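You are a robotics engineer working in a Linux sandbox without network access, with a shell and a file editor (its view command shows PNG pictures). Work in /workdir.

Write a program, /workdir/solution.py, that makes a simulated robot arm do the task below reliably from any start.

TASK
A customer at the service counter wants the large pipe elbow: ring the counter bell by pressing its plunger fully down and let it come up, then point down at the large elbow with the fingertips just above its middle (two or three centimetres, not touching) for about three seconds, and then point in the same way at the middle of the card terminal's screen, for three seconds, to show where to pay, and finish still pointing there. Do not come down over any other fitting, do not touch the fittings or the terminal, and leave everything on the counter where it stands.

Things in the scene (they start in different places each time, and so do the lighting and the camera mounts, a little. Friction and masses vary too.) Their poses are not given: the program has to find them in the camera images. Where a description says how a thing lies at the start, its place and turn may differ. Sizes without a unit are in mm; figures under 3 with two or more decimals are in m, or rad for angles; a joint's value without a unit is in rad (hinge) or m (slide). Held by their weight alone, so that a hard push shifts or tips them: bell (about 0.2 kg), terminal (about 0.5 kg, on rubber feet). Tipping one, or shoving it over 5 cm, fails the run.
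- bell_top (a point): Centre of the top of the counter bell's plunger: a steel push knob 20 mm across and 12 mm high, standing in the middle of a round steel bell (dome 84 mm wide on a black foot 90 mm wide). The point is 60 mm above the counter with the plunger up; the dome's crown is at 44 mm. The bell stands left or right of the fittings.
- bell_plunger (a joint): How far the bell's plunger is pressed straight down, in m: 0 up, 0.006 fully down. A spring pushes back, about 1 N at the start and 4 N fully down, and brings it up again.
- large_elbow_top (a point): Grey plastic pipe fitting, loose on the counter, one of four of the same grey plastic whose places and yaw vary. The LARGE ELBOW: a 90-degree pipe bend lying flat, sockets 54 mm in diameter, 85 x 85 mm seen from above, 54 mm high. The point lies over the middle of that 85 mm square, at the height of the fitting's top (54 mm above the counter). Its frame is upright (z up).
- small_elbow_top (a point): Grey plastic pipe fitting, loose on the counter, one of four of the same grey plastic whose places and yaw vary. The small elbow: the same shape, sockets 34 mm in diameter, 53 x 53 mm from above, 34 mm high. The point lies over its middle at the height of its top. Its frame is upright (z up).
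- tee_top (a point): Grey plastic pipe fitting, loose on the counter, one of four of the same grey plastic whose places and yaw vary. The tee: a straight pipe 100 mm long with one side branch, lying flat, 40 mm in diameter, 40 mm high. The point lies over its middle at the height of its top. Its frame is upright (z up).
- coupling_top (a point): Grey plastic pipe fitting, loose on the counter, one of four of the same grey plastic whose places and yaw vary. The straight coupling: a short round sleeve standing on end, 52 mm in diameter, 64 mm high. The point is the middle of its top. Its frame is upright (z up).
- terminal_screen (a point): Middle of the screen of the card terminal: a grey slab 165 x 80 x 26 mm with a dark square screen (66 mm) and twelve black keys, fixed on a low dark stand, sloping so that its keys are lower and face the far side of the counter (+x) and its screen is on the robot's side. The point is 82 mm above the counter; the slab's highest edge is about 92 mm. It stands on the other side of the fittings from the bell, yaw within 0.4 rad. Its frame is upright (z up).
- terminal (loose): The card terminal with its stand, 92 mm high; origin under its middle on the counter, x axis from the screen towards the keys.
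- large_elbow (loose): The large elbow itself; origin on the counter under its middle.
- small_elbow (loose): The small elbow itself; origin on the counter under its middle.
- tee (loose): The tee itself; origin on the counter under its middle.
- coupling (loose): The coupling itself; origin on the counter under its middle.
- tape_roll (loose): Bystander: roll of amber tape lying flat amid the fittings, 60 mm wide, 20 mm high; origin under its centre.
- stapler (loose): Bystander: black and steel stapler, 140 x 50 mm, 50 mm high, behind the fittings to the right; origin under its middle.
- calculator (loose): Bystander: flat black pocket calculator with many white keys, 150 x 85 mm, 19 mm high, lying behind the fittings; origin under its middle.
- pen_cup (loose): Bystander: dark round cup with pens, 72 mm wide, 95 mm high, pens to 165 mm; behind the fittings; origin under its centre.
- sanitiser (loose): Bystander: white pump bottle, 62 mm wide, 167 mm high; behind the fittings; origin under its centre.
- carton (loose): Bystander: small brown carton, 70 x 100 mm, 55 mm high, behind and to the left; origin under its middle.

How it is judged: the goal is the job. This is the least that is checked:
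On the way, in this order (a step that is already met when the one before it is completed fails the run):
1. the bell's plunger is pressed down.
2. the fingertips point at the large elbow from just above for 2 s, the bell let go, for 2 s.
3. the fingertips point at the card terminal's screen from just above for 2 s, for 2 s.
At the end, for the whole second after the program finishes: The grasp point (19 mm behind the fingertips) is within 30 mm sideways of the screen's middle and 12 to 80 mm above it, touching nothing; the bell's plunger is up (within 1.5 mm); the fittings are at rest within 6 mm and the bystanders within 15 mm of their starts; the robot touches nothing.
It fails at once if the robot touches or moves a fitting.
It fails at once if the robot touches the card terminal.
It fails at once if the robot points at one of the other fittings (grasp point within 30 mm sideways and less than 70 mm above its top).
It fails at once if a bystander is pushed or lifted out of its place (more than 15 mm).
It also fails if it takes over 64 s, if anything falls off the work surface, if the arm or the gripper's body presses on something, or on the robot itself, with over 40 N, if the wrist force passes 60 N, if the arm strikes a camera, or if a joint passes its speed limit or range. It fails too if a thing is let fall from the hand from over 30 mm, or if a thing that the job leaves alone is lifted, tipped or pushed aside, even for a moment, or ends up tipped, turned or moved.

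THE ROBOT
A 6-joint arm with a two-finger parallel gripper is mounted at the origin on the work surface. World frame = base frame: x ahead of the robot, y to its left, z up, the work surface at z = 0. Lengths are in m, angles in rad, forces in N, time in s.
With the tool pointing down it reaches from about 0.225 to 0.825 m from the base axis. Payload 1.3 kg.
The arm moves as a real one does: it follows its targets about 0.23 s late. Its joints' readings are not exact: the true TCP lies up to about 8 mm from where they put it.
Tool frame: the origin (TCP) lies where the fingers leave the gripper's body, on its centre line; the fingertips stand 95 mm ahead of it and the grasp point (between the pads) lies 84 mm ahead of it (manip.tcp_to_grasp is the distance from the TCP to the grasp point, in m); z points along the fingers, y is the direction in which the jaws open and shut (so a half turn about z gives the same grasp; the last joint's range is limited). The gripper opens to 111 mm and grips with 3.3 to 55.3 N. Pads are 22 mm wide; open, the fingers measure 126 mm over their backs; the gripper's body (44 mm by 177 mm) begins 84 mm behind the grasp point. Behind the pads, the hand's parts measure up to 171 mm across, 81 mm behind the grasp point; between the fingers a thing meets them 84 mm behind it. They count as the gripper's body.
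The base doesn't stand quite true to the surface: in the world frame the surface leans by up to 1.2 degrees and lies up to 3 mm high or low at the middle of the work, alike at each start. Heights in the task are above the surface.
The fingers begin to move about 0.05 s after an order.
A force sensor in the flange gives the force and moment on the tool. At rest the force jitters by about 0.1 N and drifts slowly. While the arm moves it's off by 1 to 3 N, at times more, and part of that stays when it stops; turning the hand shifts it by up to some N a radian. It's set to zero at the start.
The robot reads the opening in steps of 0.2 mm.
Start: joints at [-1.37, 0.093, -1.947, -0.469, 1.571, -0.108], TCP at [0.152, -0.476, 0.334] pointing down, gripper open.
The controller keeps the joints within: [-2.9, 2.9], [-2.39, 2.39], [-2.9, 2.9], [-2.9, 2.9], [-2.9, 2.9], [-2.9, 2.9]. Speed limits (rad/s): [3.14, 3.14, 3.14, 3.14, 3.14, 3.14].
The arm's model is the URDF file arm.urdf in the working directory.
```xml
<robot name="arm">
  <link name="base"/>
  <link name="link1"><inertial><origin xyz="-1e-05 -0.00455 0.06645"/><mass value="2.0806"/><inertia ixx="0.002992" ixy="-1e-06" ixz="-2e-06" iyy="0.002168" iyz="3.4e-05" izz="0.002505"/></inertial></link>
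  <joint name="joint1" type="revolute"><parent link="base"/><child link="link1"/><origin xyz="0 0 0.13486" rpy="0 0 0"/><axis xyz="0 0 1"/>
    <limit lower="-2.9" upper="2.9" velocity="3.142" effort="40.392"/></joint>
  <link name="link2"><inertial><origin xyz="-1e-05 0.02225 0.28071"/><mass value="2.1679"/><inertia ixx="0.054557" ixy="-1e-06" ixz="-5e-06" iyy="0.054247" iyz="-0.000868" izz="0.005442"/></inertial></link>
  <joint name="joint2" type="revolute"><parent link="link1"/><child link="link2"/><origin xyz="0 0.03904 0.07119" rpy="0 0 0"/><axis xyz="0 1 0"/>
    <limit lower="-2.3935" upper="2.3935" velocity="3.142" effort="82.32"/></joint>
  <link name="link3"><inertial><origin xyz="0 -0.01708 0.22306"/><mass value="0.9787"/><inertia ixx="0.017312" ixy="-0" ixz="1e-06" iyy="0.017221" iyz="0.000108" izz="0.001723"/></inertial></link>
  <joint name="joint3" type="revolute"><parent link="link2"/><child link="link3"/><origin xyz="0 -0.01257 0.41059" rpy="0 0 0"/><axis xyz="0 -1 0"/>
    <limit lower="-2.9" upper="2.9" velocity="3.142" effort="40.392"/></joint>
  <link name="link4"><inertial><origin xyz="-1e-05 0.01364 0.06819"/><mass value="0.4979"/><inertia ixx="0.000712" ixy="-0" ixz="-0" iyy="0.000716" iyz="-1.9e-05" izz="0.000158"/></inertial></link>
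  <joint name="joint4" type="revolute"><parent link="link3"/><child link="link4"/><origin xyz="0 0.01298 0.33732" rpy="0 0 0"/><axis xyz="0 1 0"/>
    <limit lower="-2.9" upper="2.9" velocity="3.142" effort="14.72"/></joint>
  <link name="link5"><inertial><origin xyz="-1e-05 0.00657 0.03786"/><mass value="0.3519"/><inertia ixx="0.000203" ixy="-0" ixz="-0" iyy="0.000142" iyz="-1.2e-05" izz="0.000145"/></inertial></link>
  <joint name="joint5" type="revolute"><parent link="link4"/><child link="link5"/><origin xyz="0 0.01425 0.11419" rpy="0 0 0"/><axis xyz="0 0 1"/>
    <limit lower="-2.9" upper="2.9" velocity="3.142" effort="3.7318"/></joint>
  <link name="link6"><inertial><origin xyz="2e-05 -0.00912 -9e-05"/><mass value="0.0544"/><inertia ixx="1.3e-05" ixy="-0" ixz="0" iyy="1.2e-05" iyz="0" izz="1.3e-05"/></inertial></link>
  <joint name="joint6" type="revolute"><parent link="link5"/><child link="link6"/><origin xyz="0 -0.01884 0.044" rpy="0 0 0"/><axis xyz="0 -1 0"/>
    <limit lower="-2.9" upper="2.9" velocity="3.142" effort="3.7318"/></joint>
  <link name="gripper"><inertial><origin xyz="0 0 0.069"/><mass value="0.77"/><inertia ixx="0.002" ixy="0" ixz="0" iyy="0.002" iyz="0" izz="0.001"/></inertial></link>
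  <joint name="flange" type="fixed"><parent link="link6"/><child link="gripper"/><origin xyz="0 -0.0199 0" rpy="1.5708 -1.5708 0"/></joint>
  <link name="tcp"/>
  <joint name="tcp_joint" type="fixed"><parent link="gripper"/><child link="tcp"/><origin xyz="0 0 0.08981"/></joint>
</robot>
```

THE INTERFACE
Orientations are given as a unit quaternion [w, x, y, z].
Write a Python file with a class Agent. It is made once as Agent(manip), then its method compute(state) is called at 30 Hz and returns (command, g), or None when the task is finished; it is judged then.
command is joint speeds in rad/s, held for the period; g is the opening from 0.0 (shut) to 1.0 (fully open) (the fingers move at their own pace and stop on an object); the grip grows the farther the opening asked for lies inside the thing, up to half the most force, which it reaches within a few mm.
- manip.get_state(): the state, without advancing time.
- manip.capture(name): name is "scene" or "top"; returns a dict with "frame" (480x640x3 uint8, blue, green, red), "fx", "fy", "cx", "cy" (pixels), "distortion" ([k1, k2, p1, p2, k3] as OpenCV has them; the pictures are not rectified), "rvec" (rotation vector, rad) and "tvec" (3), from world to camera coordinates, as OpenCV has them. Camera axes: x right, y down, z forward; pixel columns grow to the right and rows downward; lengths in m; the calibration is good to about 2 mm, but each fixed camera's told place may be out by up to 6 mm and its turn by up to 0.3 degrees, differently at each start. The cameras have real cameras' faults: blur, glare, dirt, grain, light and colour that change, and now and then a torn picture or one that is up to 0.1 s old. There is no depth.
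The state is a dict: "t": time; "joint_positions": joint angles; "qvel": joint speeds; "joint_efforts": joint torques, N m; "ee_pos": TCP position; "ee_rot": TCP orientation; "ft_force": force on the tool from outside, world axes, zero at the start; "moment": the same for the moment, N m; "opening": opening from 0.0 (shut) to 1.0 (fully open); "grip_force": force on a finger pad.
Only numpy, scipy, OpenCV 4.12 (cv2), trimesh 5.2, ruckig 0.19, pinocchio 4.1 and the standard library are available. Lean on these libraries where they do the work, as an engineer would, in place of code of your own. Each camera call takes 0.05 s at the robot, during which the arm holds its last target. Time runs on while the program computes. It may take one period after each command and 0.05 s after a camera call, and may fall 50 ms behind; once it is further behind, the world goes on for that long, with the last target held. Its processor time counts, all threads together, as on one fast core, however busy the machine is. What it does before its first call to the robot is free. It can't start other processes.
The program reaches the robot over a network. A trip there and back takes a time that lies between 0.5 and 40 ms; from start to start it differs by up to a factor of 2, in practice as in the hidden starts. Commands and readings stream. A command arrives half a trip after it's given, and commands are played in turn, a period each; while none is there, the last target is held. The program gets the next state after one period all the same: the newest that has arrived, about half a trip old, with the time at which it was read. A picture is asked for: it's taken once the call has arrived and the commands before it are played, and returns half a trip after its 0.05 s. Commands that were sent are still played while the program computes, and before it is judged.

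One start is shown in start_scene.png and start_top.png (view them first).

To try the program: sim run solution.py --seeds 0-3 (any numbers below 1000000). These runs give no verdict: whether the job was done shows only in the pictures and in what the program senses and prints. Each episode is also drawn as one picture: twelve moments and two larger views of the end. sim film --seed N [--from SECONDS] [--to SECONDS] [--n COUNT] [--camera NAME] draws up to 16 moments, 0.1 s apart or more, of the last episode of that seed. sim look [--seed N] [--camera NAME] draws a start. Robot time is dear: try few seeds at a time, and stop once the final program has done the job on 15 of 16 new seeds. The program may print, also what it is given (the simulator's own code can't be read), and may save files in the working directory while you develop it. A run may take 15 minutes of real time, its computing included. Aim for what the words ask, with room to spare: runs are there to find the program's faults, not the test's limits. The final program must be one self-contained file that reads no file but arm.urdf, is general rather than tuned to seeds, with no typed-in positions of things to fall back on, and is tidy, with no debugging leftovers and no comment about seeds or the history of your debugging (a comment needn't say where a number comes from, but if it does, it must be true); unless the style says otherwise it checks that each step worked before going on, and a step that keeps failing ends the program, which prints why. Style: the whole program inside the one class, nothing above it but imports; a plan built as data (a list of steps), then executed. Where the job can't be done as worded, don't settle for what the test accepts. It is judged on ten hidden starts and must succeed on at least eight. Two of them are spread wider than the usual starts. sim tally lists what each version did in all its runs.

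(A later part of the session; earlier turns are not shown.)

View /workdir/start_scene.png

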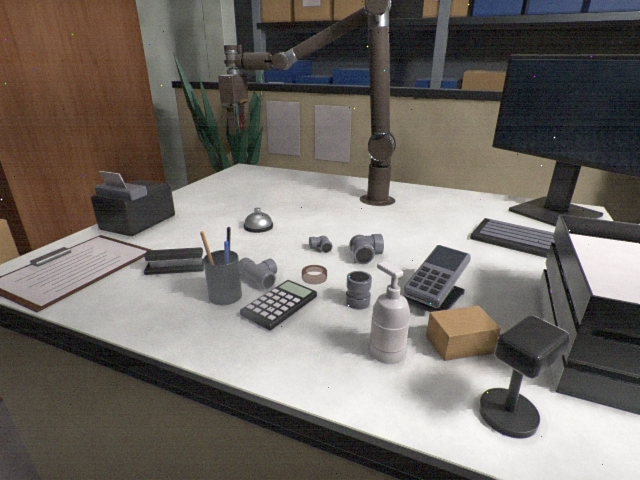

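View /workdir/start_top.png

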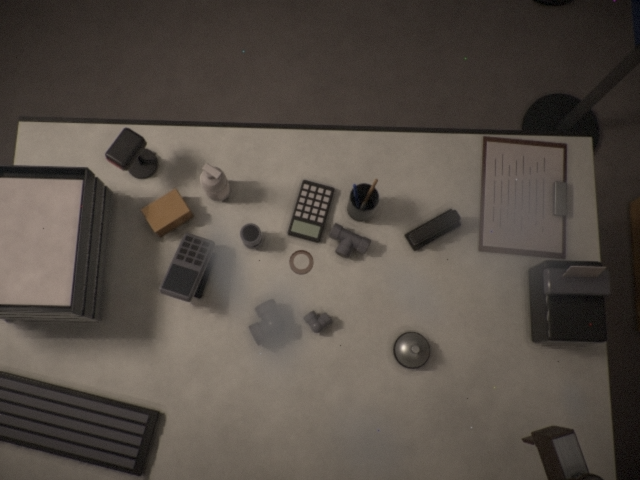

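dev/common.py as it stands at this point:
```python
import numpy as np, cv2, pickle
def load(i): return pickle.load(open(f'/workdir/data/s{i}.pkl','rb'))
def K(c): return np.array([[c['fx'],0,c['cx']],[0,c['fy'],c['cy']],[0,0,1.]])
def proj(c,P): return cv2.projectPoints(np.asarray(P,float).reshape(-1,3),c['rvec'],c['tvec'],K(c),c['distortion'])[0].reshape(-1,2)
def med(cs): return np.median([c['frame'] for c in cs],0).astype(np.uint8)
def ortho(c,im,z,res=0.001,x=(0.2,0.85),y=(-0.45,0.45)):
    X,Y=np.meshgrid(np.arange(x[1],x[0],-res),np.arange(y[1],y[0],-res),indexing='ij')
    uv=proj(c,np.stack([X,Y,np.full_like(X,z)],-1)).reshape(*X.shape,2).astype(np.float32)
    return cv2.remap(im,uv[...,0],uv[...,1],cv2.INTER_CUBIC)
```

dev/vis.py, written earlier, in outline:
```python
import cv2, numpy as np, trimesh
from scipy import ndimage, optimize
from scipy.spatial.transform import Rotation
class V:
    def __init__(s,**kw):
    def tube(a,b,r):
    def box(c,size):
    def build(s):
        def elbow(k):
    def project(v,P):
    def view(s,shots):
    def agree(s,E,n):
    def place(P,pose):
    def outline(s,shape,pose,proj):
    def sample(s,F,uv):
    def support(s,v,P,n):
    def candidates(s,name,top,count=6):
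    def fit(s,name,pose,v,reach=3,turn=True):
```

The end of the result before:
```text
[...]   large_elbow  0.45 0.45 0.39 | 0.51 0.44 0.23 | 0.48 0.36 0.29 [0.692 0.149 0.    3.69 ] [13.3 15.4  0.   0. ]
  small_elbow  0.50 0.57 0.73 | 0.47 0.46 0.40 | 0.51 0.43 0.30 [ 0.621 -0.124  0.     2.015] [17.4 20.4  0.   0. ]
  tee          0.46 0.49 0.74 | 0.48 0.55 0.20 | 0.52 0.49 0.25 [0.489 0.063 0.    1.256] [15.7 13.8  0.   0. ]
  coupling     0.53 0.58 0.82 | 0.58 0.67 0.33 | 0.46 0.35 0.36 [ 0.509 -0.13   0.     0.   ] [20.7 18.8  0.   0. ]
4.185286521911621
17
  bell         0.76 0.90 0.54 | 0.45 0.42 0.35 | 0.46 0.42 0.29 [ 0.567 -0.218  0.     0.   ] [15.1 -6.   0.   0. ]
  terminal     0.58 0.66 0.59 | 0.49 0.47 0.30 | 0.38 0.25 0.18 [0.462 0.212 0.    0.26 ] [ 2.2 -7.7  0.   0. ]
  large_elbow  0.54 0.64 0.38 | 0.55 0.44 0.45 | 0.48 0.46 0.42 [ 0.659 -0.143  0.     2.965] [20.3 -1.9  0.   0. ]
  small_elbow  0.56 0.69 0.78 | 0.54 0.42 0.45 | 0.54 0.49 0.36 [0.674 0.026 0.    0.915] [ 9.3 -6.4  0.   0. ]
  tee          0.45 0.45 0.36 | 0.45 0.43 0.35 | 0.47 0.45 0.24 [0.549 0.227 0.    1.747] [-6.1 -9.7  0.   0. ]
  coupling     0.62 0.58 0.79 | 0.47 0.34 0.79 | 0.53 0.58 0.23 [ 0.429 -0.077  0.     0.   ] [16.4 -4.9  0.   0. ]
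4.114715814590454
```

```bash
cd /workdir; cat > dev/explore.py <<'E'
import numpy as np, pickle, pinocchio as pin, ruckig
class Agent:
    DT=1/30
    def __init__(s, manip):
        s.m=manip; s.model=pin.buildModelFromUrdf('arm.urdf'); s.data=s.model.createData(); s.f=s.model.getFrameId('tcp')
        s.gen=s.run(); s.log=[]; s.shots=[]; s.g=0.; s.tag=''
    def fk(s,q):
        pin.framesForwardKinematics(s.model,s.data,q); return s.data.oMf[s.f]*pin.SE3(np.eye(3),np.array([0,0,.095]))
    def ik(s,p,q):
        c,n=np.cos(p[3]),np.sin(p[3]); T=pin.SE3(np.array([[c,n,0],[n,-c,0],[0,0,-1.]]),p[:3]+[0,0,.095]); q=q.copy()
        for _ in range(20):
            J=pin.computeFrameJacobian(s.model,s.data,q,s.f); pin.framesForwardKinematics(s.model,s.data,q)
            e=pin.log6(s.data.oMf[s.f].actInv(T)).vector
            if np.linalg.norm(e)<1e-6: break
            q+=np.linalg.solve(J.T@J+1e-6*np.eye(6),J.T@e)
        return q
    def go(s,p):
        q=s.ik(p,s.q); v=(q-s.q)/s.DT; s.q=q; s.p=np.array(p); return v
    def move(s,goal,v=.35):
        o,i,out=ruckig.Ruckig(4,s.DT),ruckig.InputParameter(4),ruckig.OutputParameter(4)
        i.current_position=s.p; i.target_position=goal; i.max_velocity=[v,v,v,1.2]; i.max_acceleration=[.8,.8,.8,3]; i.max_jerk=[4,4,4,15]; i.synchronization=ruckig.Synchronization.Phase
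        while True:
            r=o.update(i,out); yield s.go(np.array(out.new_position)); out.pass_to_input(i)
            if r!=ruckig.Result.Working: break
    def wait(s,t):
        for _ in range(int(t*30)): yield np.zeros(6)
    def snap(s):
        yield from s.wait(.7)
        d={'state':s.st,'p':s.p,'top':[],'scene':[]}
        for i in range(3):
            for c in('top','scene'): d[c].append(s.m.capture(c))
        s.shots.append(d); print('snap',round(s.st['t'],1),s.p,(s.fk(s.st['joint_positions']).translation-s.p[:3]).round(4),s.st['joint_positions'].round(2))
    def touch(s,zmin,F,v,tag):
        yield from s.wait(.6); f0=s.st['ft_force'][2]; s.tag=tag
        while s.p[2]>zmin and s.st['ft_force'][2]-f0<F: yield s.go(s.p-[0,0,v*s.DT,0])
        print(tag,s.p,s.fk(s.st['joint_positions']).translation,s.st['ft_force'][2]-f0)
        if tag=='bell': yield from s.wait(.6)
        yield from s.move(s.p+[0,0,.01,0]); s.tag=''
    def run(s):
        s.q=s.st['joint_positions'].copy(); T=s.fk(s.q); s.p=np.r_[T.translation,np.arctan2(T.rotation[1,0],T.rotation[0,0])]
        yield from s.snap()
        for k,(x,y,yaw) in enumerate([(.33,-.33,0),(.58,-.33,0),(.31,0,0),(.57,.28,0),(.30,.30,0)]):
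            yield from s.move([x,y,.2,yaw])
            if k in(1,2,4): yield from s.snap()
            yield from s.move([x,y,.018,yaw])
            if k in(0,2,3): yield from s.snap()
            yield from s.touch(-.015,2,.008,'t%d'%k); yield from s.move([x,y,.2,yaw])
        yield from s.move([.421,.262,.2,0]); yield from s.move([.421,.262,.075,0]); yield from s.snap()
        yield from s.touch(.04,6,.008,'bell'); yield from s.move([.421,.262,.12,0])
        pickle.dump((s.shots,s.log),open('/workdir/data/ex0.pkl','wb'))
    def compute(s,st):
        s.st=st; v=next(s.gen,None)
        s.log.append((s.tag,st,s.p,s.fk(st['joint_positions']).translation.copy()))
        if len(s.log)%150==0: pickle.dump((s.shots,s.log),open('/workdir/data/ex0.pkl','wb'))
        return None if v is None else (v,s.g)
E
sim run dev/explore.py --seeds 1; ls pics
```

```text
seed 1: ran (57.98 s)
  peaks (forces smoothed over 0.04 s; joint_speed as a share of its limit): {'wrist_N': 12.72, 'joint_speed': 0.61}
  printed:
    snap 0.7 [ 0.15428873 -0.47321325  0.23704162 -1.25773774] [ 0.     -0.0002  0.0002] [-1.37  0.09 -1.95 -0.46  1.57 -0.11]
    snap 4.6 [ 3.30000000e-01 -3.30000000e-01  1.80000000e-02 -3.45205672e-32] [-0.0006 -0.0039  0.0018] [-0.91  0.52 -2.32 -1.27  1.57 -0.9 ]
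    t0 [ 3.30000000e-01 -3.30000000e-01 -1.16000000e-02 -3.45205672e-32] [ 0.32938923 -0.33392964 -0.00791773] 2.620419394227736
    snap 12.9 [ 5.80000000e-01 -3.30000000e-01  2.00000000e-01  3.03858168e-64] [-0.     -0.0045  0.0018] [-0.6   0.51 -1.49 -0.44  1.57 -0.6 ]
    t1 [ 5.80000000e-01 -3.30000000e-01 -1.26666667e-02  2.04572712e-80] [ 0.58032801 -0.33463914 -0.0086688 ] 3.8490966581147155
    snap 22.8 [ 3.10000000e-001  4.77048956e-017  2.00000000e-001 -2.73807668e-114] [ 0.0023 -0.0026  0.0018] [-0.18 -0.36 -2.45 -0.52  1.57 -0.17]
    snap 25.0 [ 3.10000000e-001 -1.92592994e-033  1.80000000e-002 -3.71933953e-130] [ 0.0023 -0.0026  0.0017] [-0.18  0.44 -2.78 -1.66  1.57 -0.17]
    t2 [ 3.10000000e-001 -1.92592994e-033 -5.46666667e-003 -3.71933953e-130] [ 0.3123023  -0.00254169 -0.00183337] 3.49519220423962
    snap 33.9 [ 5.70000000e-001  2.80000000e-001  1.80000000e-002 -2.51774596e-177] [ 0.0037 -0.0019  0.0019] [ 0.37  0.73 -1.77 -0.94  1.57  0.37]
    t3 [ 5.70000000e-001  2.80000000e-001 -4.40000000e-003 -2.51774596e-177] [ 5.74011489e-01  2.77580585e-01 -5.07750435e-04] 3.505985119153771
    snap 41.4 [ 3.00000000e-001  3.00000000e-001  2.00000000e-001 -3.80218313e-209] [ 0.0038 -0.0005  0.0018] [ 0.65 -0.03 -2.21 -0.62  1.57  0.66]
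    t4 [ 3.00000000e-001  3.00000000e-001 -3.06666667e-003 -1.23261121e-224] [0.30371545 0.29960631 0.00057592] 2.050015567025033
    snap 50.6 [4.21000000e-001 2.62000000e-001 7.50000000e-002 1.94094499e-272] [ 0.0038 -0.0015  0.0019] [ 0.44  0.39 -2.19 -1.03  1.57  0.45]
    bell [4.21000000e-001 2.62000000e-001 4.83333333e-002 1.94094499e-272] [0.42584342 0.26111933 0.05321405] 6.181887980165396
seed 1 drawn, picture: /workdir/pics/film_19_1.png
1 run
S0.png
S1.png
S2.png
T0.png
T1.png
T2.png
film_19_1.png
look_1.png
look_2.png
o0.png
o1.png
o2.png
o3.png
o4.png
o5.png
z.png
```

```bash
cd /workdir; cat > dev/a1.py <<'E'
import sys; sys.path.insert(0,'dev')
from common import *; import explore
np.set_printoptions(suppress=True,linewidth=170,precision=4)
shots,log=pickle.load(open('data/ex0.pkl','rb')); A=explore.Agent(None)
R=[]
for d in shots:
    q=d['state']['joint_positions']; print(q-A.ik(d['p'],q), d['state']['ft_force'], d['state']['opening'])
    p=A.fk(q).translation; r=[]
    for n in('top','scene'):
        c=d[n][0]; uv=proj(c,p+[0,0,.07])[0]; im=cv2.resize(cv2.getRectSubPix(med(d[n]),(150,150),tuple(map(float,uv))),None,fx=3,fy=3,interpolation=cv2.INTER_CUBIC)
        for u in proj(c,[p,p+[0,0,.095]]): cv2.circle(im,tuple(np.round((u-uv+74.5)*3+1).astype(int)),2,(0,255,0),-1)
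        r.append(im)
    R.append(np.vstack(r))
cv2.imwrite('pics/z.png',np.vstack([np.hstack(R[:4]),np.hstack(R[4:8])]))
for tag in('t0','t1','t2','t3','t4','bell'):
    L=[l for l in log if l[0]==tag]; f0=L[0][1]['ft_force']; m0=L[0][1]['moment']; print(tag,f0,m0)
    on=[i for i,l in enumerate(L) if l[1]['ft_force'][2]-f0[2]>.6]
    for l in L[on[0]-3:on[0]+(75 if tag=='bell' else 6)]: print('  %.2f cmd %.4f'%(l[1]['t'],l[2][2]),l[3],l[1]['ft_force']-f0,l[1]['moment']-m0)
E
python dev/a1.py
```

View /workdir/pics/z.png

View /workdir/pics/film_19_1.png

```text
[-0.0016  0.0032  0.0094  0.016   0.0035 -0.0016] [ 0.0252  0.3233 -0.0325] 0.1324694024478042
[-0.0046 -0.0002  0.0005 -0.0098 -0.0034 -0.0003] [1.7488 5.322  0.2542] 0.0043196544276457895
[-0.0045 -0.0002  0.0003 -0.0098 -0.0033 -0.    ] [0.9397 5.6152 0.7134] 0.0043196544276457895
[-0.0045  0.0001  0.0007 -0.0099 -0.0034 -0.0001] [1.974  5.1147 0.4248] 0.0043196544276457895
[-0.0042 -0.0005  0.0006 -0.0095 -0.0036 -0.    ] [1.7391 5.2369 0.7175] 0.0043196544276457895
[-0.0037 -0.0002  0.0007 -0.0097 -0.0035  0.0002] [1.4204 5.1929 0.4885] 0.0043196544276457895
[-0.0044  0.0001  0.0007 -0.0098 -0.0038 -0.    ] [2.1321 5.0248 0.6976] 0.0043196544276457895
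[-0.0044 -0.0002  0.0007 -0.0097 -0.0035 -0.0001] [1.6879 5.2668 0.8339] 0.0043196544276457895
t0 [1.4088 5.558  0.1502] [ 0.0371 -0.0099  0.1047]
  6.98 cmd 0.0057 [ 0.3297 -0.3336  0.0094] [ 0.2909 -0.1828  0.1617] [-0.006   0.0045 -0.0145]
  7.02 cmd 0.0055 [ 0.3297 -0.3336  0.0092] [ 0.503  -0.1821  0.4542] [-0.0048 -0.007  -0.0102]
  7.05 cmd 0.0052 [ 0.3296 -0.3336  0.0089] [ 0.6799 -0.3152  0.0337] [ 0.0088  0.0034 -0.0119]
  7.08 cmd 0.0049 [ 0.3297 -0.3336  0.0086] [ 0.3348 -0.2522  0.6631] [-0.0092  0.0115 -0.0144]
  7.12 cmd 0.0047 [ 0.3296 -0.3336  0.0083] [-0.0982  0.1393  0.5493] [-0.0212 -0.0096 -0.0188]
  7.15 cmd 0.0044 [ 0.3297 -0.3337  0.0081] [0.1993 0.0575 0.4872] [ 0.0003 -0.0188 -0.0164]
  7.18 cmd 0.0041 [ 0.3297 -0.3336  0.0078] [-0.1371 -0.3027  0.0158] [-0.0006  0.0088 -0.0172]
  7.22 cmd 0.0039 [ 0.3297 -0.3336  0.0076] [0.2729 0.0018 0.2571] [-0.0021  0.0056 -0.0106]
  7.25 cmd 0.0036 [ 0.3296 -0.3336  0.0073] [ 0.0347 -0.4148  0.254 ] [-0.0043  0.0141 -0.0089]
t1 [1.7302 4.9931 0.4337] [0.0289 0.0103 0.0942]
  18.69 cmd -0.0116 [ 0.5801 -0.3345 -0.0079] [ 0.192  -0.0121  0.1108] [-0.0011 -0.0155 -0.0102]
  18.73 cmd -0.0119 [ 0.5801 -0.3345 -0.0081] [-0.1247 -0.1369  0.1475] [ 0.0182 -0.0313 -0.0178]
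  18.76 cmd -0.0121 [ 0.5801 -0.3345 -0.0084] [-0.0632 -0.0587  0.2047] [-0.0128 -0.0107 -0.0067]
  18.79 cmd -0.0124 [ 0.5801 -0.3345 -0.0087] [-0.6226  0.4374  0.9981] [ 0.0449  0.052  -0.0202]
  18.82 cmd -0.0127 [ 0.5802 -0.3346 -0.0086] [-0.5476  0.445   0.6991] [0.0745 0.0687 0.0034]
  18.86 cmd -0.0126 [ 0.5803 -0.3346 -0.0087] [-1.718   1.0501  3.8491] [ 0.2457  0.3434 -0.0016]
  18.89 cmd -0.0125 [ 0.5803 -0.3347 -0.0087] [-2.1172  1.2359  3.5855] [0.3094 0.4461 0.0003]
  18.93 cmd -0.0120 [ 0.5804 -0.3347 -0.0087] [-2.301   1.5948  3.2989] [ 0.3097  0.4497 -0.0273]
  18.96 cmd -0.0111 [ 0.5804 -0.3347 -0.0087] [-2.9698  1.9189  4.2745] [0.3807 0.601  0.0047]
t2 [1.947  5.4552 0.7739] [0.0082 0.007  0.1065]
  28.75 cmd -0.0047 [ 0.3123 -0.0025 -0.0011] [-0.2677 -0.3116 -0.173 ] [ 0.006  -0.0098 -0.0041]
  28.78 cmd -0.0049 [ 0.3123 -0.0025 -0.0013] [ 0.1148 -0.1939 -0.2501] [ 0.0259 -0.0199 -0.0122]
  28.82 cmd -0.0052 [ 0.3123 -0.0025 -0.0016] [-0.1576 -0.2134 -0.4063] [ 0.0123 -0.0051 -0.0128]
  28.85 cmd -0.0055 [ 0.3123 -0.0025 -0.0018] [-1.0448 -0.237   1.753 ] [0.0631 0.2224 0.0043]
  28.88 cmd -0.0054 [ 0.3123 -0.0025 -0.0018] [-1.6932 -0.2594  3.4952] [ 0.0707  0.2952 -0.0099]
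  28.92 cmd -0.0053 [ 0.3123 -0.0025 -0.0018] [-2.7296 -0.034   5.8914] [ 0.1091  0.4714 -0.0021]
  28.95 cmd -0.0048 [ 0.3124 -0.0025 -0.0019] [-3.602   0.478   8.5271] [0.1578 0.6969 0.0073]
  28.98 cmd -0.0039 [ 0.3124 -0.0025 -0.0019] [-4.1926  0.4188 10.3846] [ 0.1692  0.8376 -0.0276]
  29.02 cmd -0.0027 [ 0.3124 -0.0025 -0.0019] [-4.4147  0.4391 11.5357] [0.1903 0.9238 0.0165]
t3 [1.6755 5.0296 0.1258] [ 0.0124 -0.0074  0.0895]
  35.12 cmd 0.0153 [0.5736 0.278  0.0189] [0.1498 0.2508 0.345 ] [0.0026 0.0035 0.0009]
  35.16 cmd 0.0151 [0.5736 0.278  0.0186] [-0.264  -0.1881  0.4017] [0.0006 0.0019 0.0139]
  35.19 cmd 0.0148 [0.5738 0.2781 0.0185] [-0.1383  0.2266  0.2532] [0.014  0.0038 0.0094]
  35.23 cmd 0.0145 [0.5738 0.278  0.0183] [-0.5291  0.0799  0.6568] [ 0.0078 -0.0003 -0.0043]
  35.26 cmd 0.0143 [0.5738 0.278  0.0181] [-0.101   0.0959  0.2527] [ 0.0132 -0.0021  0.0068]
  35.29 cmd 0.0140 [0.5738 0.278  0.0178] [-0.0313  0.3264  0.2308] [ 0.0204 -0.019   0.0068]
  35.33 cmd 0.0137 [0.5736 0.278  0.0175] [0.1275 0.0408 0.4012] [0.0036 0.005  0.0064]
  35.36 cmd 0.0135 [0.5735 0.278  0.017 ] [-0.1212  0.4302  0.1214] [0.0284 0.0028 0.0012]
  35.39 cmd 0.0132 [0.5734 0.2779 0.0167] [-0.0018  0.4369  0.1121] [ 0.0065 -0.0001  0.006 ]
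t4 [1.2744 5.4466 0.5115] [0.0055 0.0019 0.0901]
  46.07 cmd -0.0025 [0.3037 0.2996 0.0011] [ 0.0597 -0.3386  0.0354] [ 0.0124 -0.0014  0.0019]
  46.10 cmd -0.0028 [0.3037 0.2996 0.0009] [ 0.3987  0.0743 -0.2229] [ 0.0173  0.0037 -0.0017]
  46.13 cmd -0.0031 [0.3037 0.2996 0.0006] [ 0.0045 -0.0211  0.0925] [0.02   0.0021 0.01  ]
  46.17 cmd -0.0030 [0.3037 0.2996 0.0006] [-1.201  -1.2601  2.05  ] [-0.1247  0.1774  0.0126]
  46.20 cmd -0.0029 [0.3037 0.2997 0.0005] [-2.0271 -2.1734  4.9792] [-0.3336  0.4295 -0.0034]
  46.23 cmd -0.0024 [0.3037 0.2997 0.0005] [-3.2227 -2.9918  8.2   ] [-0.5408  0.721  -0.0095]
  46.27 cmd -0.0015 [0.3037 0.2997 0.0005] [-4.074  -3.8419  9.9277] [-0.673   0.8815 -0.0008]
  46.30 cmd -0.0003 [0.3037 0.2997 0.0005] [-4.547  -4.2492 11.0482] [-0.7504  0.9701 -0.0095]
  46.33 cmd 0.0012 [0.3037 0.2997 0.0005] [-4.4216 -4.1217 11.4232] [-0.751   0.9635 -0.0078]
bell [1.6684 5.2124 1.043 ] [ 0.0087 -0.0203  0.0969]
  51.74 cmd 0.0729 [0.4248 0.2605 0.0764] [-0.0131  0.2037 -0.0762] [-0.0027  0.0136  0.0015]
  51.77 cmd 0.0726 [0.4247 0.2605 0.0761] [ 0.272   0.7097 -0.3299] [0.007  0.013  0.0014]
  51.81 cmd 0.0723 [0.4249 0.2606 0.076 ] [ 0.1045  0.39   -0.3186] [ 0.0158  0.0038 -0.0041]
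  51.84 cmd 0.0721 [0.4249 0.2606 0.0758] [ 0.328  -0.1789  0.6377] [ 0.0166 -0.0055  0.0095]
  51.88 cmd 0.0718 [0.4248 0.2606 0.0755] [0.4355 0.1116 0.2334] [ 0.028  -0.0051 -0.0027]
  51.91 cmd 0.0715 [0.4246 0.2605 0.0751] [-0.2585 -0.0337 -0.2913] [ 0.0019 -0.0046  0.0052]
  51.94 cmd 0.0713 [0.4245 0.2604 0.0748] [-0.2191  0.0358 -0.6736] [0.014  0.0073 0.0015]
  51.98 cmd 0.0710 [0.4245 0.2604 0.0745] [-0.2568  0.1225 -0.3053] [ 0.0044  0.0123 -0.0011]
  52.01 cmd 0.0707 [0.4245 0.2605 0.0743] [-0.2101 -0.2593 -0.1943] [ 0.0098  0.0207 -0.0249]
  52.04 cmd 0.0705 [0.4245 0.2605 0.0741] [-0.0587 -0.0667 -0.5588] [ 0.0159 -0.0003  0.0067]
  52.08 cmd 0.0702 [0.4246 0.2605 0.0738] [-0.1741 -0.2349 -0.7838] [0.0032 0.007  0.0019]
  52.11 cmd 0.0699 [0.4246 0.2605 0.0736] [-0.1488 -0.3036 -0.6886] [ 0.011   0.0241 -0.0007]
  52.14 cmd 0.0697 [0.4246 0.2605 0.0733] [-0.1485 -0.1771 -0.2715] [ 0.0087  0.0166 -0.0162]
  52.17 cmd 0.0694 [0.4246 0.2605 0.0731] [-0.3171 -0.0303 -0.198 ] [ 0.0038  0.0137 -0.0014]
  52.21 cmd 0.0691 [0.4246 0.2605 0.0728] [-0.0555 -0.1413 -0.486 ] [0.0064 0.0214 0.0017]
  52.24 cmd 0.0689 [0.4246 0.2605 0.0726] [-0.2176 -0.0932 -0.2715] [ 0.0013  0.0171 -0.0033]
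  52.27 cmd 0.0686 [0.4246 0.2605 0.0723] [-0.0787 -0.1149 -0.6805] [ 0.007   0.0163 -0.0086]
  52.31 cmd 0.0683 [0.4246 0.2605 0.072 ] [-0.1053 -0.1576 -0.1761] [ 0.002   0.0093 -0.0104]
  52.34 cmd 0.0681 [0.4246 0.2605 0.0718] [ 0.3381  0.0173 -0.4305] [ 0.0074  0.0139 -0.0066]
  52.38 cmd 0.0678 [0.4246 0.2605 0.0715] [ 0.2755  0.0606 -0.4733] [ 0.0185  0.0172 -0.0146]
  52.41 cmd 0.0675 [0.4246 0.2605 0.0712] [-0.059   0.0708 -0.5134] [ 0.006   0.019  -0.0137]
  52.44 cmd 0.0673 [0.4246 0.2605 0.071 ] [-0.1773  0.256  -0.4705] [ 0.0047  0.0219 -0.002 ]
  52.48 cmd 0.0670 [0.4246 0.2605 0.0707] [-0.2493 -0.1104 -0.395 ] [0.0129 0.0158 0.0057]
  52.51 cmd 0.0667 [0.4246 0.2605 0.0704] [-0.6335 -0.0003 -0.2928] [ 0.0147  0.0093 -0.0023]
  52.54 cmd 0.0665 [0.4247 0.2605 0.0702] [-0.0971 -0.3401  0.0036] [ 0.0204  0.0086 -0.005 ]
  52.58 cmd 0.0662 [0.4247 0.2605 0.0699] [-0.2043 -0.2259 -0.3309] [ 0.0131  0.0026 -0.0187]
  52.61 cmd 0.0659 [0.4246 0.2605 0.0696] [-0.1566 -0.601  -0.2181] [-0.0005  0.0021 -0.002 ]
  52.64 cmd 0.0657 [0.4246 0.2605 0.0694] [-0.1273 -0.5285 -0.1624] [ 0.0114  0.0202 -0.0066]
  52.67 cmd 0.0654 [0.4246 0.2605 0.0691] [-0.1373 -0.3158  0.087 ] [-0.0007  0.0133 -0.0074]
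  52.71 cmd 0.0651 [0.4246 0.2605 0.0688] [-0.6692 -0.0136 -0.1245] [ 0.0054  0.0075 -0.0056]
  52.74 cmd 0.0649 [0.4246 0.2605 0.0686] [-0.3486  0.1358 -0.3058] [0.015  0.0053 0.0116]
  52.77 cmd 0.0646 [0.4246 0.2605 0.0683] [ 0.0064  0.0532 -0.5413] [ 0.0007  0.0385 -0.0071]
  52.81 cmd 0.0643 [0.4246 0.2605 0.0681] [ 0.0591 -0.2118 -0.2643] [ 0.0005  0.0266 -0.0206]
  52.84 cmd 0.0641 [0.4246 0.2605 0.0678] [-0.068   0.1538 -0.401 ] [0.0151 0.0158 0.0052]
  52.88 cmd 0.0638 [0.4246 0.2605 0.0675] [-0.2894  0.4278 -0.2412] [0.0132 0.018  0.0063]
  52.91 cmd 0.0635 [0.4247 0.2605 0.0673] [-0.1589  0.2674 -0.3617] [ 0.0126 -0.0029 -0.0077]
  52.94 cmd 0.0633 [0.4246 0.2605 0.067 ] [-0.1036  0.0964 -0.5295] [ 0.014  -0.0001  0.0031]
  52.98 cmd 0.0630 [0.4246 0.2605 0.0667] [-0.0799  0.1571 -0.0682] [ 0.0179  0.011  -0.0087]
  53.01 cmd 0.0627 [0.4246 0.2605 0.0664] [-0.4847  0.161  -0.1391] [0.0109 0.0182 0.0075]
  53.04 cmd 0.0625 [0.4246 0.2605 0.0662] [-0.3346  0.2098 -0.401 ] [ 0.0037  0.0042 -0.0052]
  53.08 cmd 0.0622 [0.4246 0.2605 0.0659] [-0.4821  0.1538 -0.3701] [ 0.0028  0.0145 -0.0018]
  53.11 cmd 0.0619 [0.4246 0.2605 0.0656] [-0.0465  0.156  -0.4543] [ 0.0215  0.013  -0.0081]
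  53.14 cmd 0.0617 [0.4247 0.2605 0.0654] [-0.3062  0.283  -0.2491] [ 0.0089  0.019  -0.0016]
  53.17 cmd 0.0614 [0.4247 0.2605 0.0651] [ 0.0046 -0.0112 -0.2709] [0.0202 0.0071 0.0042]
  53.21 cmd 0.0611 [0.4246 0.2605 0.0648] [-0.1322  0.2387 -0.3504] [0.0216 0.0325 0.0015]
  53.24 cmd 0.0609 [0.4246 0.2605 0.0646] [-0.152   0.0403 -0.4956] [ 0.0167  0.0288 -0.0085]
  53.27 cmd 0.0606 [0.4246 0.2605 0.0643] [-0.1469  0.0631 -0.3745] [ 0.0081  0.026  -0.0147]
  53.31 cmd 0.0603 [0.4246 0.2605 0.064 ] [-0.1249  0.1408 -0.0628] [ 0.0052  0.0139 -0.0131]
  53.34 cmd 0.0601 [0.4246 0.2605 0.0638] [-0.1046 -0.2688 -0.0229] [0.0222 0.0123 0.0039]
  53.38 cmd 0.0598 [0.4246 0.2605 0.0635] [-0.5268 -0.2418 -0.0185] [-0.0068  0.0142  0.0056]
  53.41 cmd 0.0595 [0.4246 0.2605 0.0633] [-0.2845 -0.3269 -0.1173] [-0.008   0.008   0.0008]
  53.44 cmd 0.0593 [0.4246 0.2605 0.063 ] [-0.5049  0.0045 -0.2967] [ 0.015   0.0147 -0.0033]
  53.48 cmd 0.0590 [0.4246 0.2605 0.0627] [-0.4954  0.1215 -0.3017] [0.012  0.0112 0.0026]
  53.51 cmd 0.0587 [0.4246 0.2605 0.0624] [-0.371   0.1708 -0.6514] [ 0.0072  0.0175 -0.0142]
  53.54 cmd 0.0585 [0.4246 0.2605 0.0622] [-0.1598  0.3134 -0.4073] [-0.0048  0.011  -0.0012]
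  53.58 cmd 0.0582 [0.4246 0.2605 0.0619] [-0.3442 -0.0132 -0.3435] [-0.0019  0.0118 -0.0134]
  53.61 cmd 0.0579 [0.4247 0.2605 0.0617] [-0.2574  0.0646 -0.1581] [-0.0073  0.0168 -0.0037]
  53.64 cmd 0.0577 [0.4247 0.2605 0.0614] [-0.2896 -0.1547 -0.4879] [ 0.0147  0.0132 -0.0128]
  53.67 cmd 0.0574 [0.4246 0.2605 0.0611] [-0.2552 -0.123  -0.1071] [ 0.002   0.0254 -0.0185]
  53.71 cmd 0.0571 [0.4246 0.2605 0.0609] [-0.0984  0.314  -0.1934] [ 0.0086  0.0141 -0.0164]
  53.74 cmd 0.0569 [0.4247 0.2605 0.0606] [-0.729   0.2649 -0.4374] [ 0.0106  0.0301 -0.004 ]
  53.77 cmd 0.0566 [0.4247 0.2605 0.0603] [-0.3342  0.0108 -0.3846] [ 0.0079  0.0109 -0.0026]
  53.81 cmd 0.0563 [0.4246 0.2605 0.0601] [-0.5271 -0.115  -0.5064] [ 0.0137  0.0119 -0.0112]
  53.84 cmd 0.0561 [0.4246 0.2605 0.0598] [-0.3259 -0.399  -0.4841] [0.0129 0.0151 0.0017]
  53.88 cmd 0.0558 [0.4246 0.2605 0.0595] [-0.0807 -0.5313 -0.4806] [ 0.0122  0.0275 -0.0165]
  53.91 cmd 0.0555 [0.4247 0.2605 0.0593] [-0.8056 -0.5583  0.7311] [-0.0383  0.1039 -0.0065]
  53.94 cmd 0.0553 [0.4247 0.2606 0.0591] [-0.8947 -0.8093  0.52  ] [-0.0469  0.1426 -0.0168]
  53.98 cmd 0.0550 [0.4246 0.2606 0.0589] [-0.6411 -0.2514  0.6767] [-0.0541  0.1288 -0.0068]
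  54.01 cmd 0.0547 [0.4247 0.2605 0.0586] [-0.9341 -0.4474  0.9676] [-0.0725  0.1359 -0.0161]
  54.04 cmd 0.0545 [0.4247 0.2606 0.0584] [-1.1267 -0.5275  1.0156] [-0.082   0.1751 -0.0028]
  54.08 cmd 0.0542 [0.4247 0.2606 0.0581] [-0.947  -0.9204  0.9155] [-0.077   0.1629 -0.009 ]
  54.11 cmd 0.0539 [0.4247 0.2606 0.0579] [-1.0579 -1.0832  1.1433] [-0.0771  0.1827 -0.0132]
  54.14 cmd 0.0537 [0.4247 0.2606 0.0576] [-1.1869 -0.931   1.2829] [-0.101   0.2093 -0.0097]
  54.17 cmd 0.0534 [0.4247 0.2606 0.0574] [-1.2073 -0.7004  1.3889] [-0.0888  0.2227  0.0005]
  54.21 cmd 0.0531 [0.4247 0.2606 0.0571] [-1.2519 -0.2888  1.679 ] [-0.1031  0.2169  0.0024]
  54.24 cmd 0.0529 [0.4247 0.2606 0.0569] [-1.6312 -0.2942  1.6622] [-0.1144  0.239  -0.0111]
  54.27 cmd 0.0526 [0.4247 0.2606 0.0566] [-1.1083 -0.3262  1.5277] [-0.0987  0.2373 -0.0063]
  54.31 cmd 0.0523 [0.4248 0.2606 0.0564] [-1.3632 -0.645   2.0072] [-0.1161  0.2167 -0.007 ]
```

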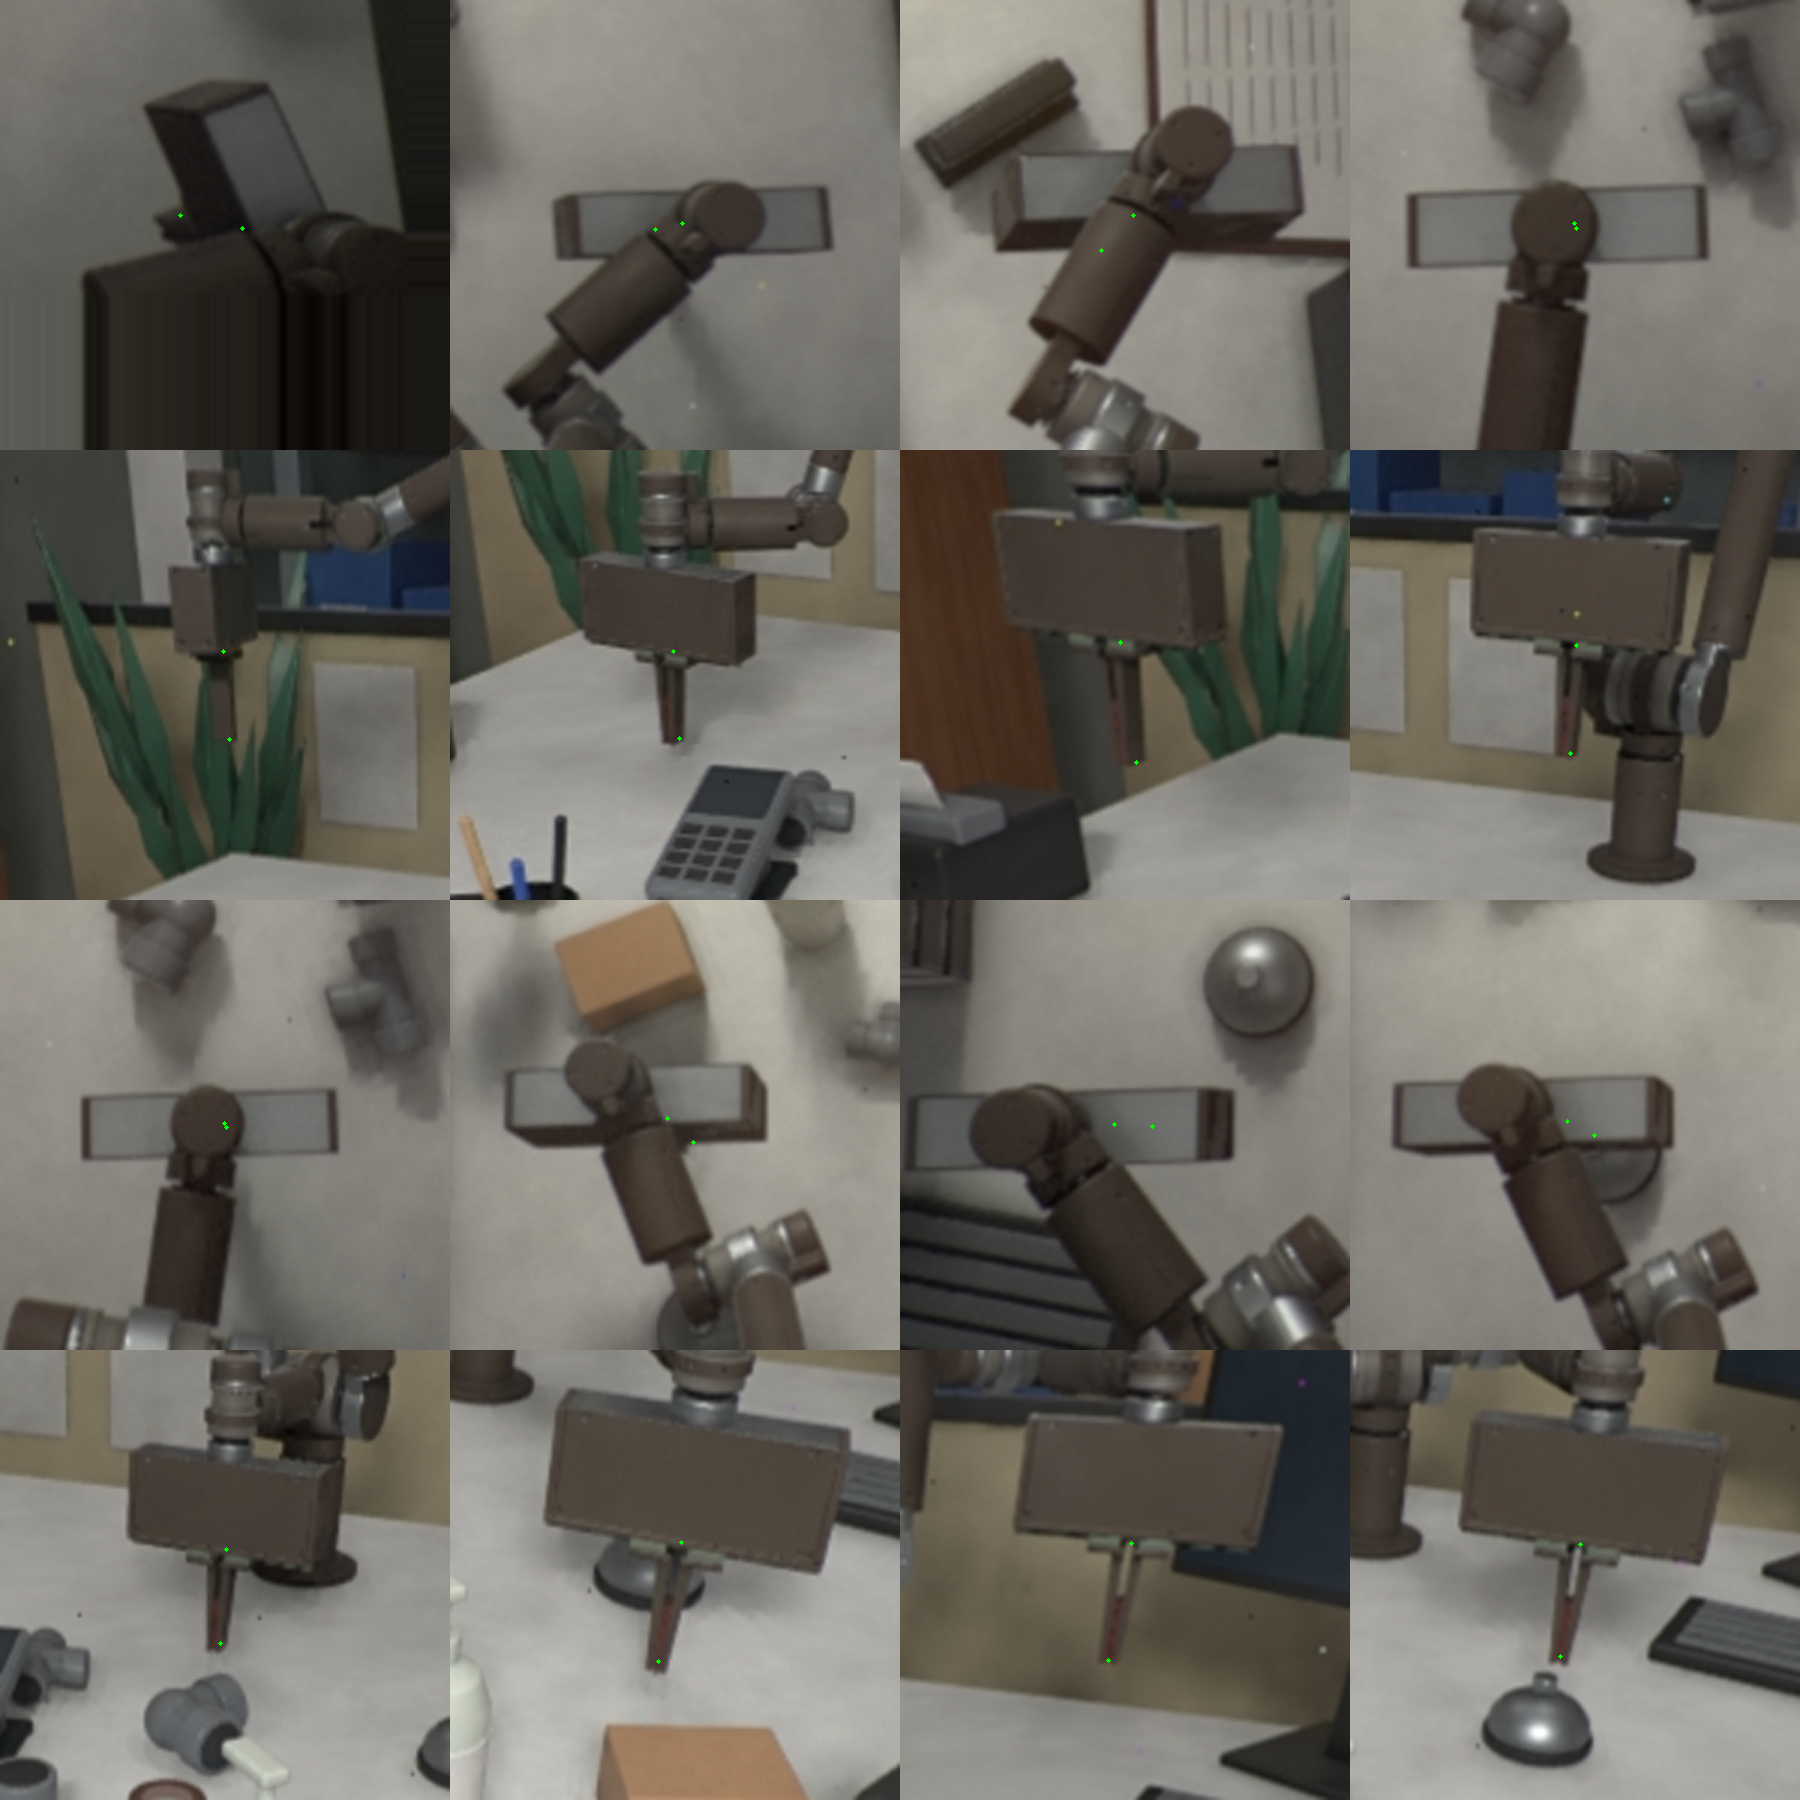

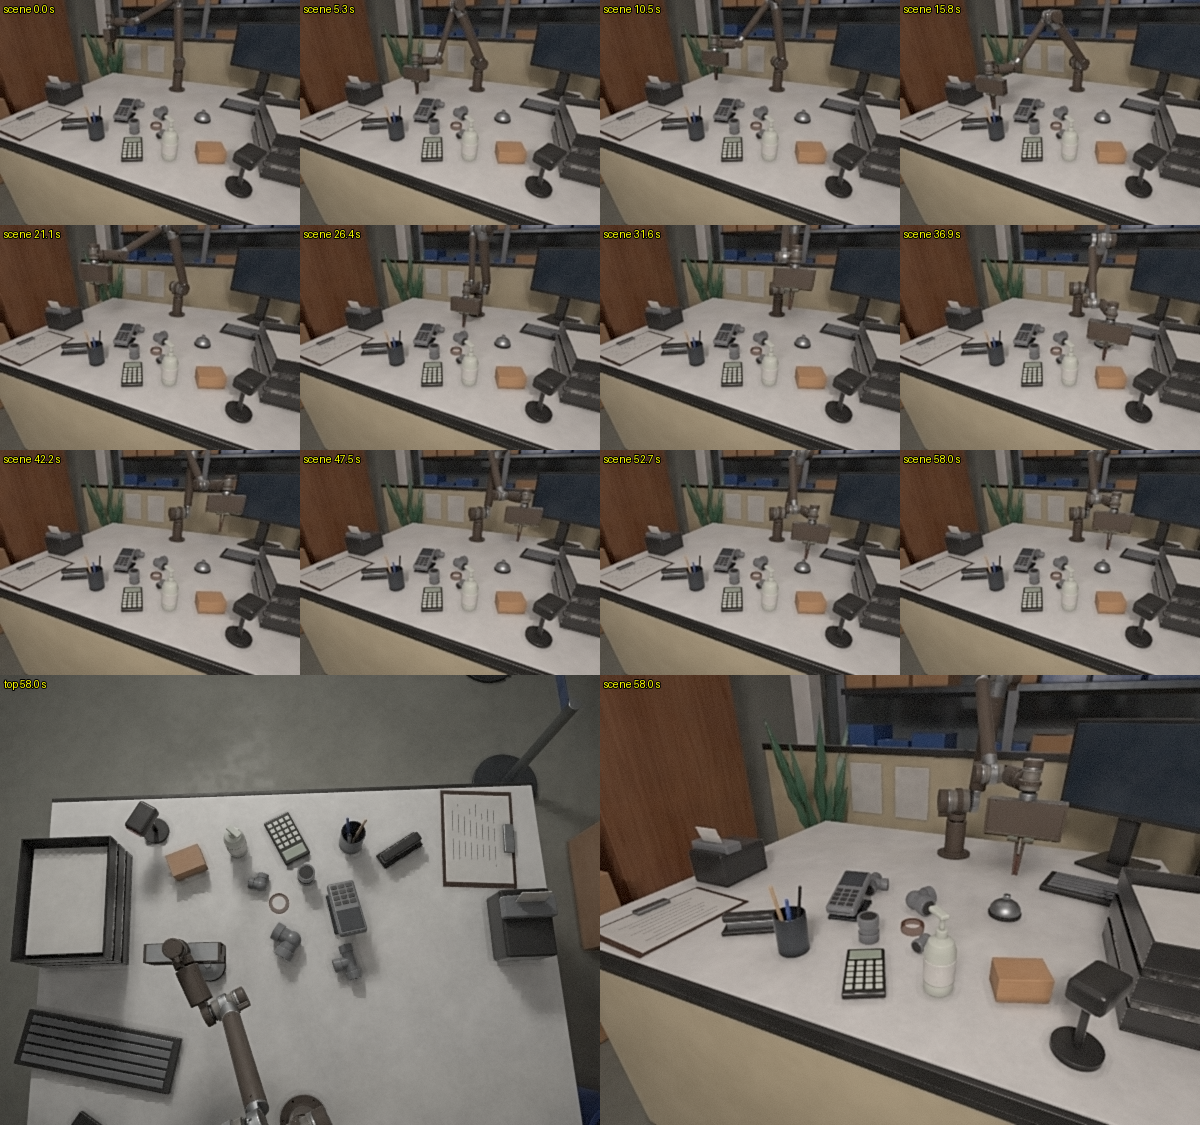

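```bash
cd /workdir/dev; cat > t3.py <<'E'
from common import *; from vis import V
from scipy import optimize
s=V(); res=pickle.load(open('res.pkl','rb'))
views={i:(s.view(load(i)['top']),s.view(load(i)['scene'])) for i in range(18)}
good=dict(terminal=[0,1,3,4,6,7,8,10,12,14],large_elbow=[0,1,2,4,6,7,10,12,14,15],tee=[0,2,3,5,12,7,10],bell=[0,1,5,6,7,10,11,12])
steps=dict(terminal=dict(tilt=.02,so=.001,k0=.001,kp=.0005,kw=.001,kl=.001,ky=.0005,sx=.002,sl2=.002,sw=.001,sh=.002,rr=.002),large_elbow=dict(rp=.001,rs=.001,sl=.002),tee=dict(tb=.002,tp=.001,ts=.002),bell=dict(foot=.002,dz=.002))
p=dict(V.P)
for name in good:
    poses={(i,k):res[i,name][k] for i in good[name] for k in(0,1)}
    def sc(m):
        t=0
        for (i,k),q in poses.items():
            v=views[i][k]; P,n=m.outline(m.shapes[name],q,lambda P:m.project(v,P))
            t+=(m.sample(v['slope'],m.project(v,m.place(P,q)))*n).sum(-1).mean()
        return t/len(poses)
    for it in range(4):
        m=V(**p); poses={(i,k):m.fit(name,q,views[i][k],1)[1] for (i,k),q in poses.items()}; b=sc(m)
        for k,d in steps[name].items():
            for sg in(1,-1):
                q=dict(p); q[k]+=sg*d; c=sc(V(**q))
                if c>b: b,p=c,q; break
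    print(name,b,{k:round(p[k],4) for k in steps[name]},flush=True)
E
python t3.py
```

```text
terminal 0.641315110844803 {'tilt': 0.28, 'so': 0.042, 'k0': 0.053, 'kp': 0.0175, 'kw': 0.015, 'kl': 0.009, 'ky': 0.022, 'sx': 0.036, 'sl2': 0.06, 'sw': 0.044, 'sh': 0.01, 'rr': 0.009}
large_elbow 0.5674051176662167 {'rp': 0.024, 'rs': 0.026, 'sl': 0.023}
tee 0.5561983896531115 {'tb': 0.045, 'tp': 0.02, 'ts': 0.022}
bell 0.7523458655172834 {'foot': 0.01, 'dz': 0.014}
```

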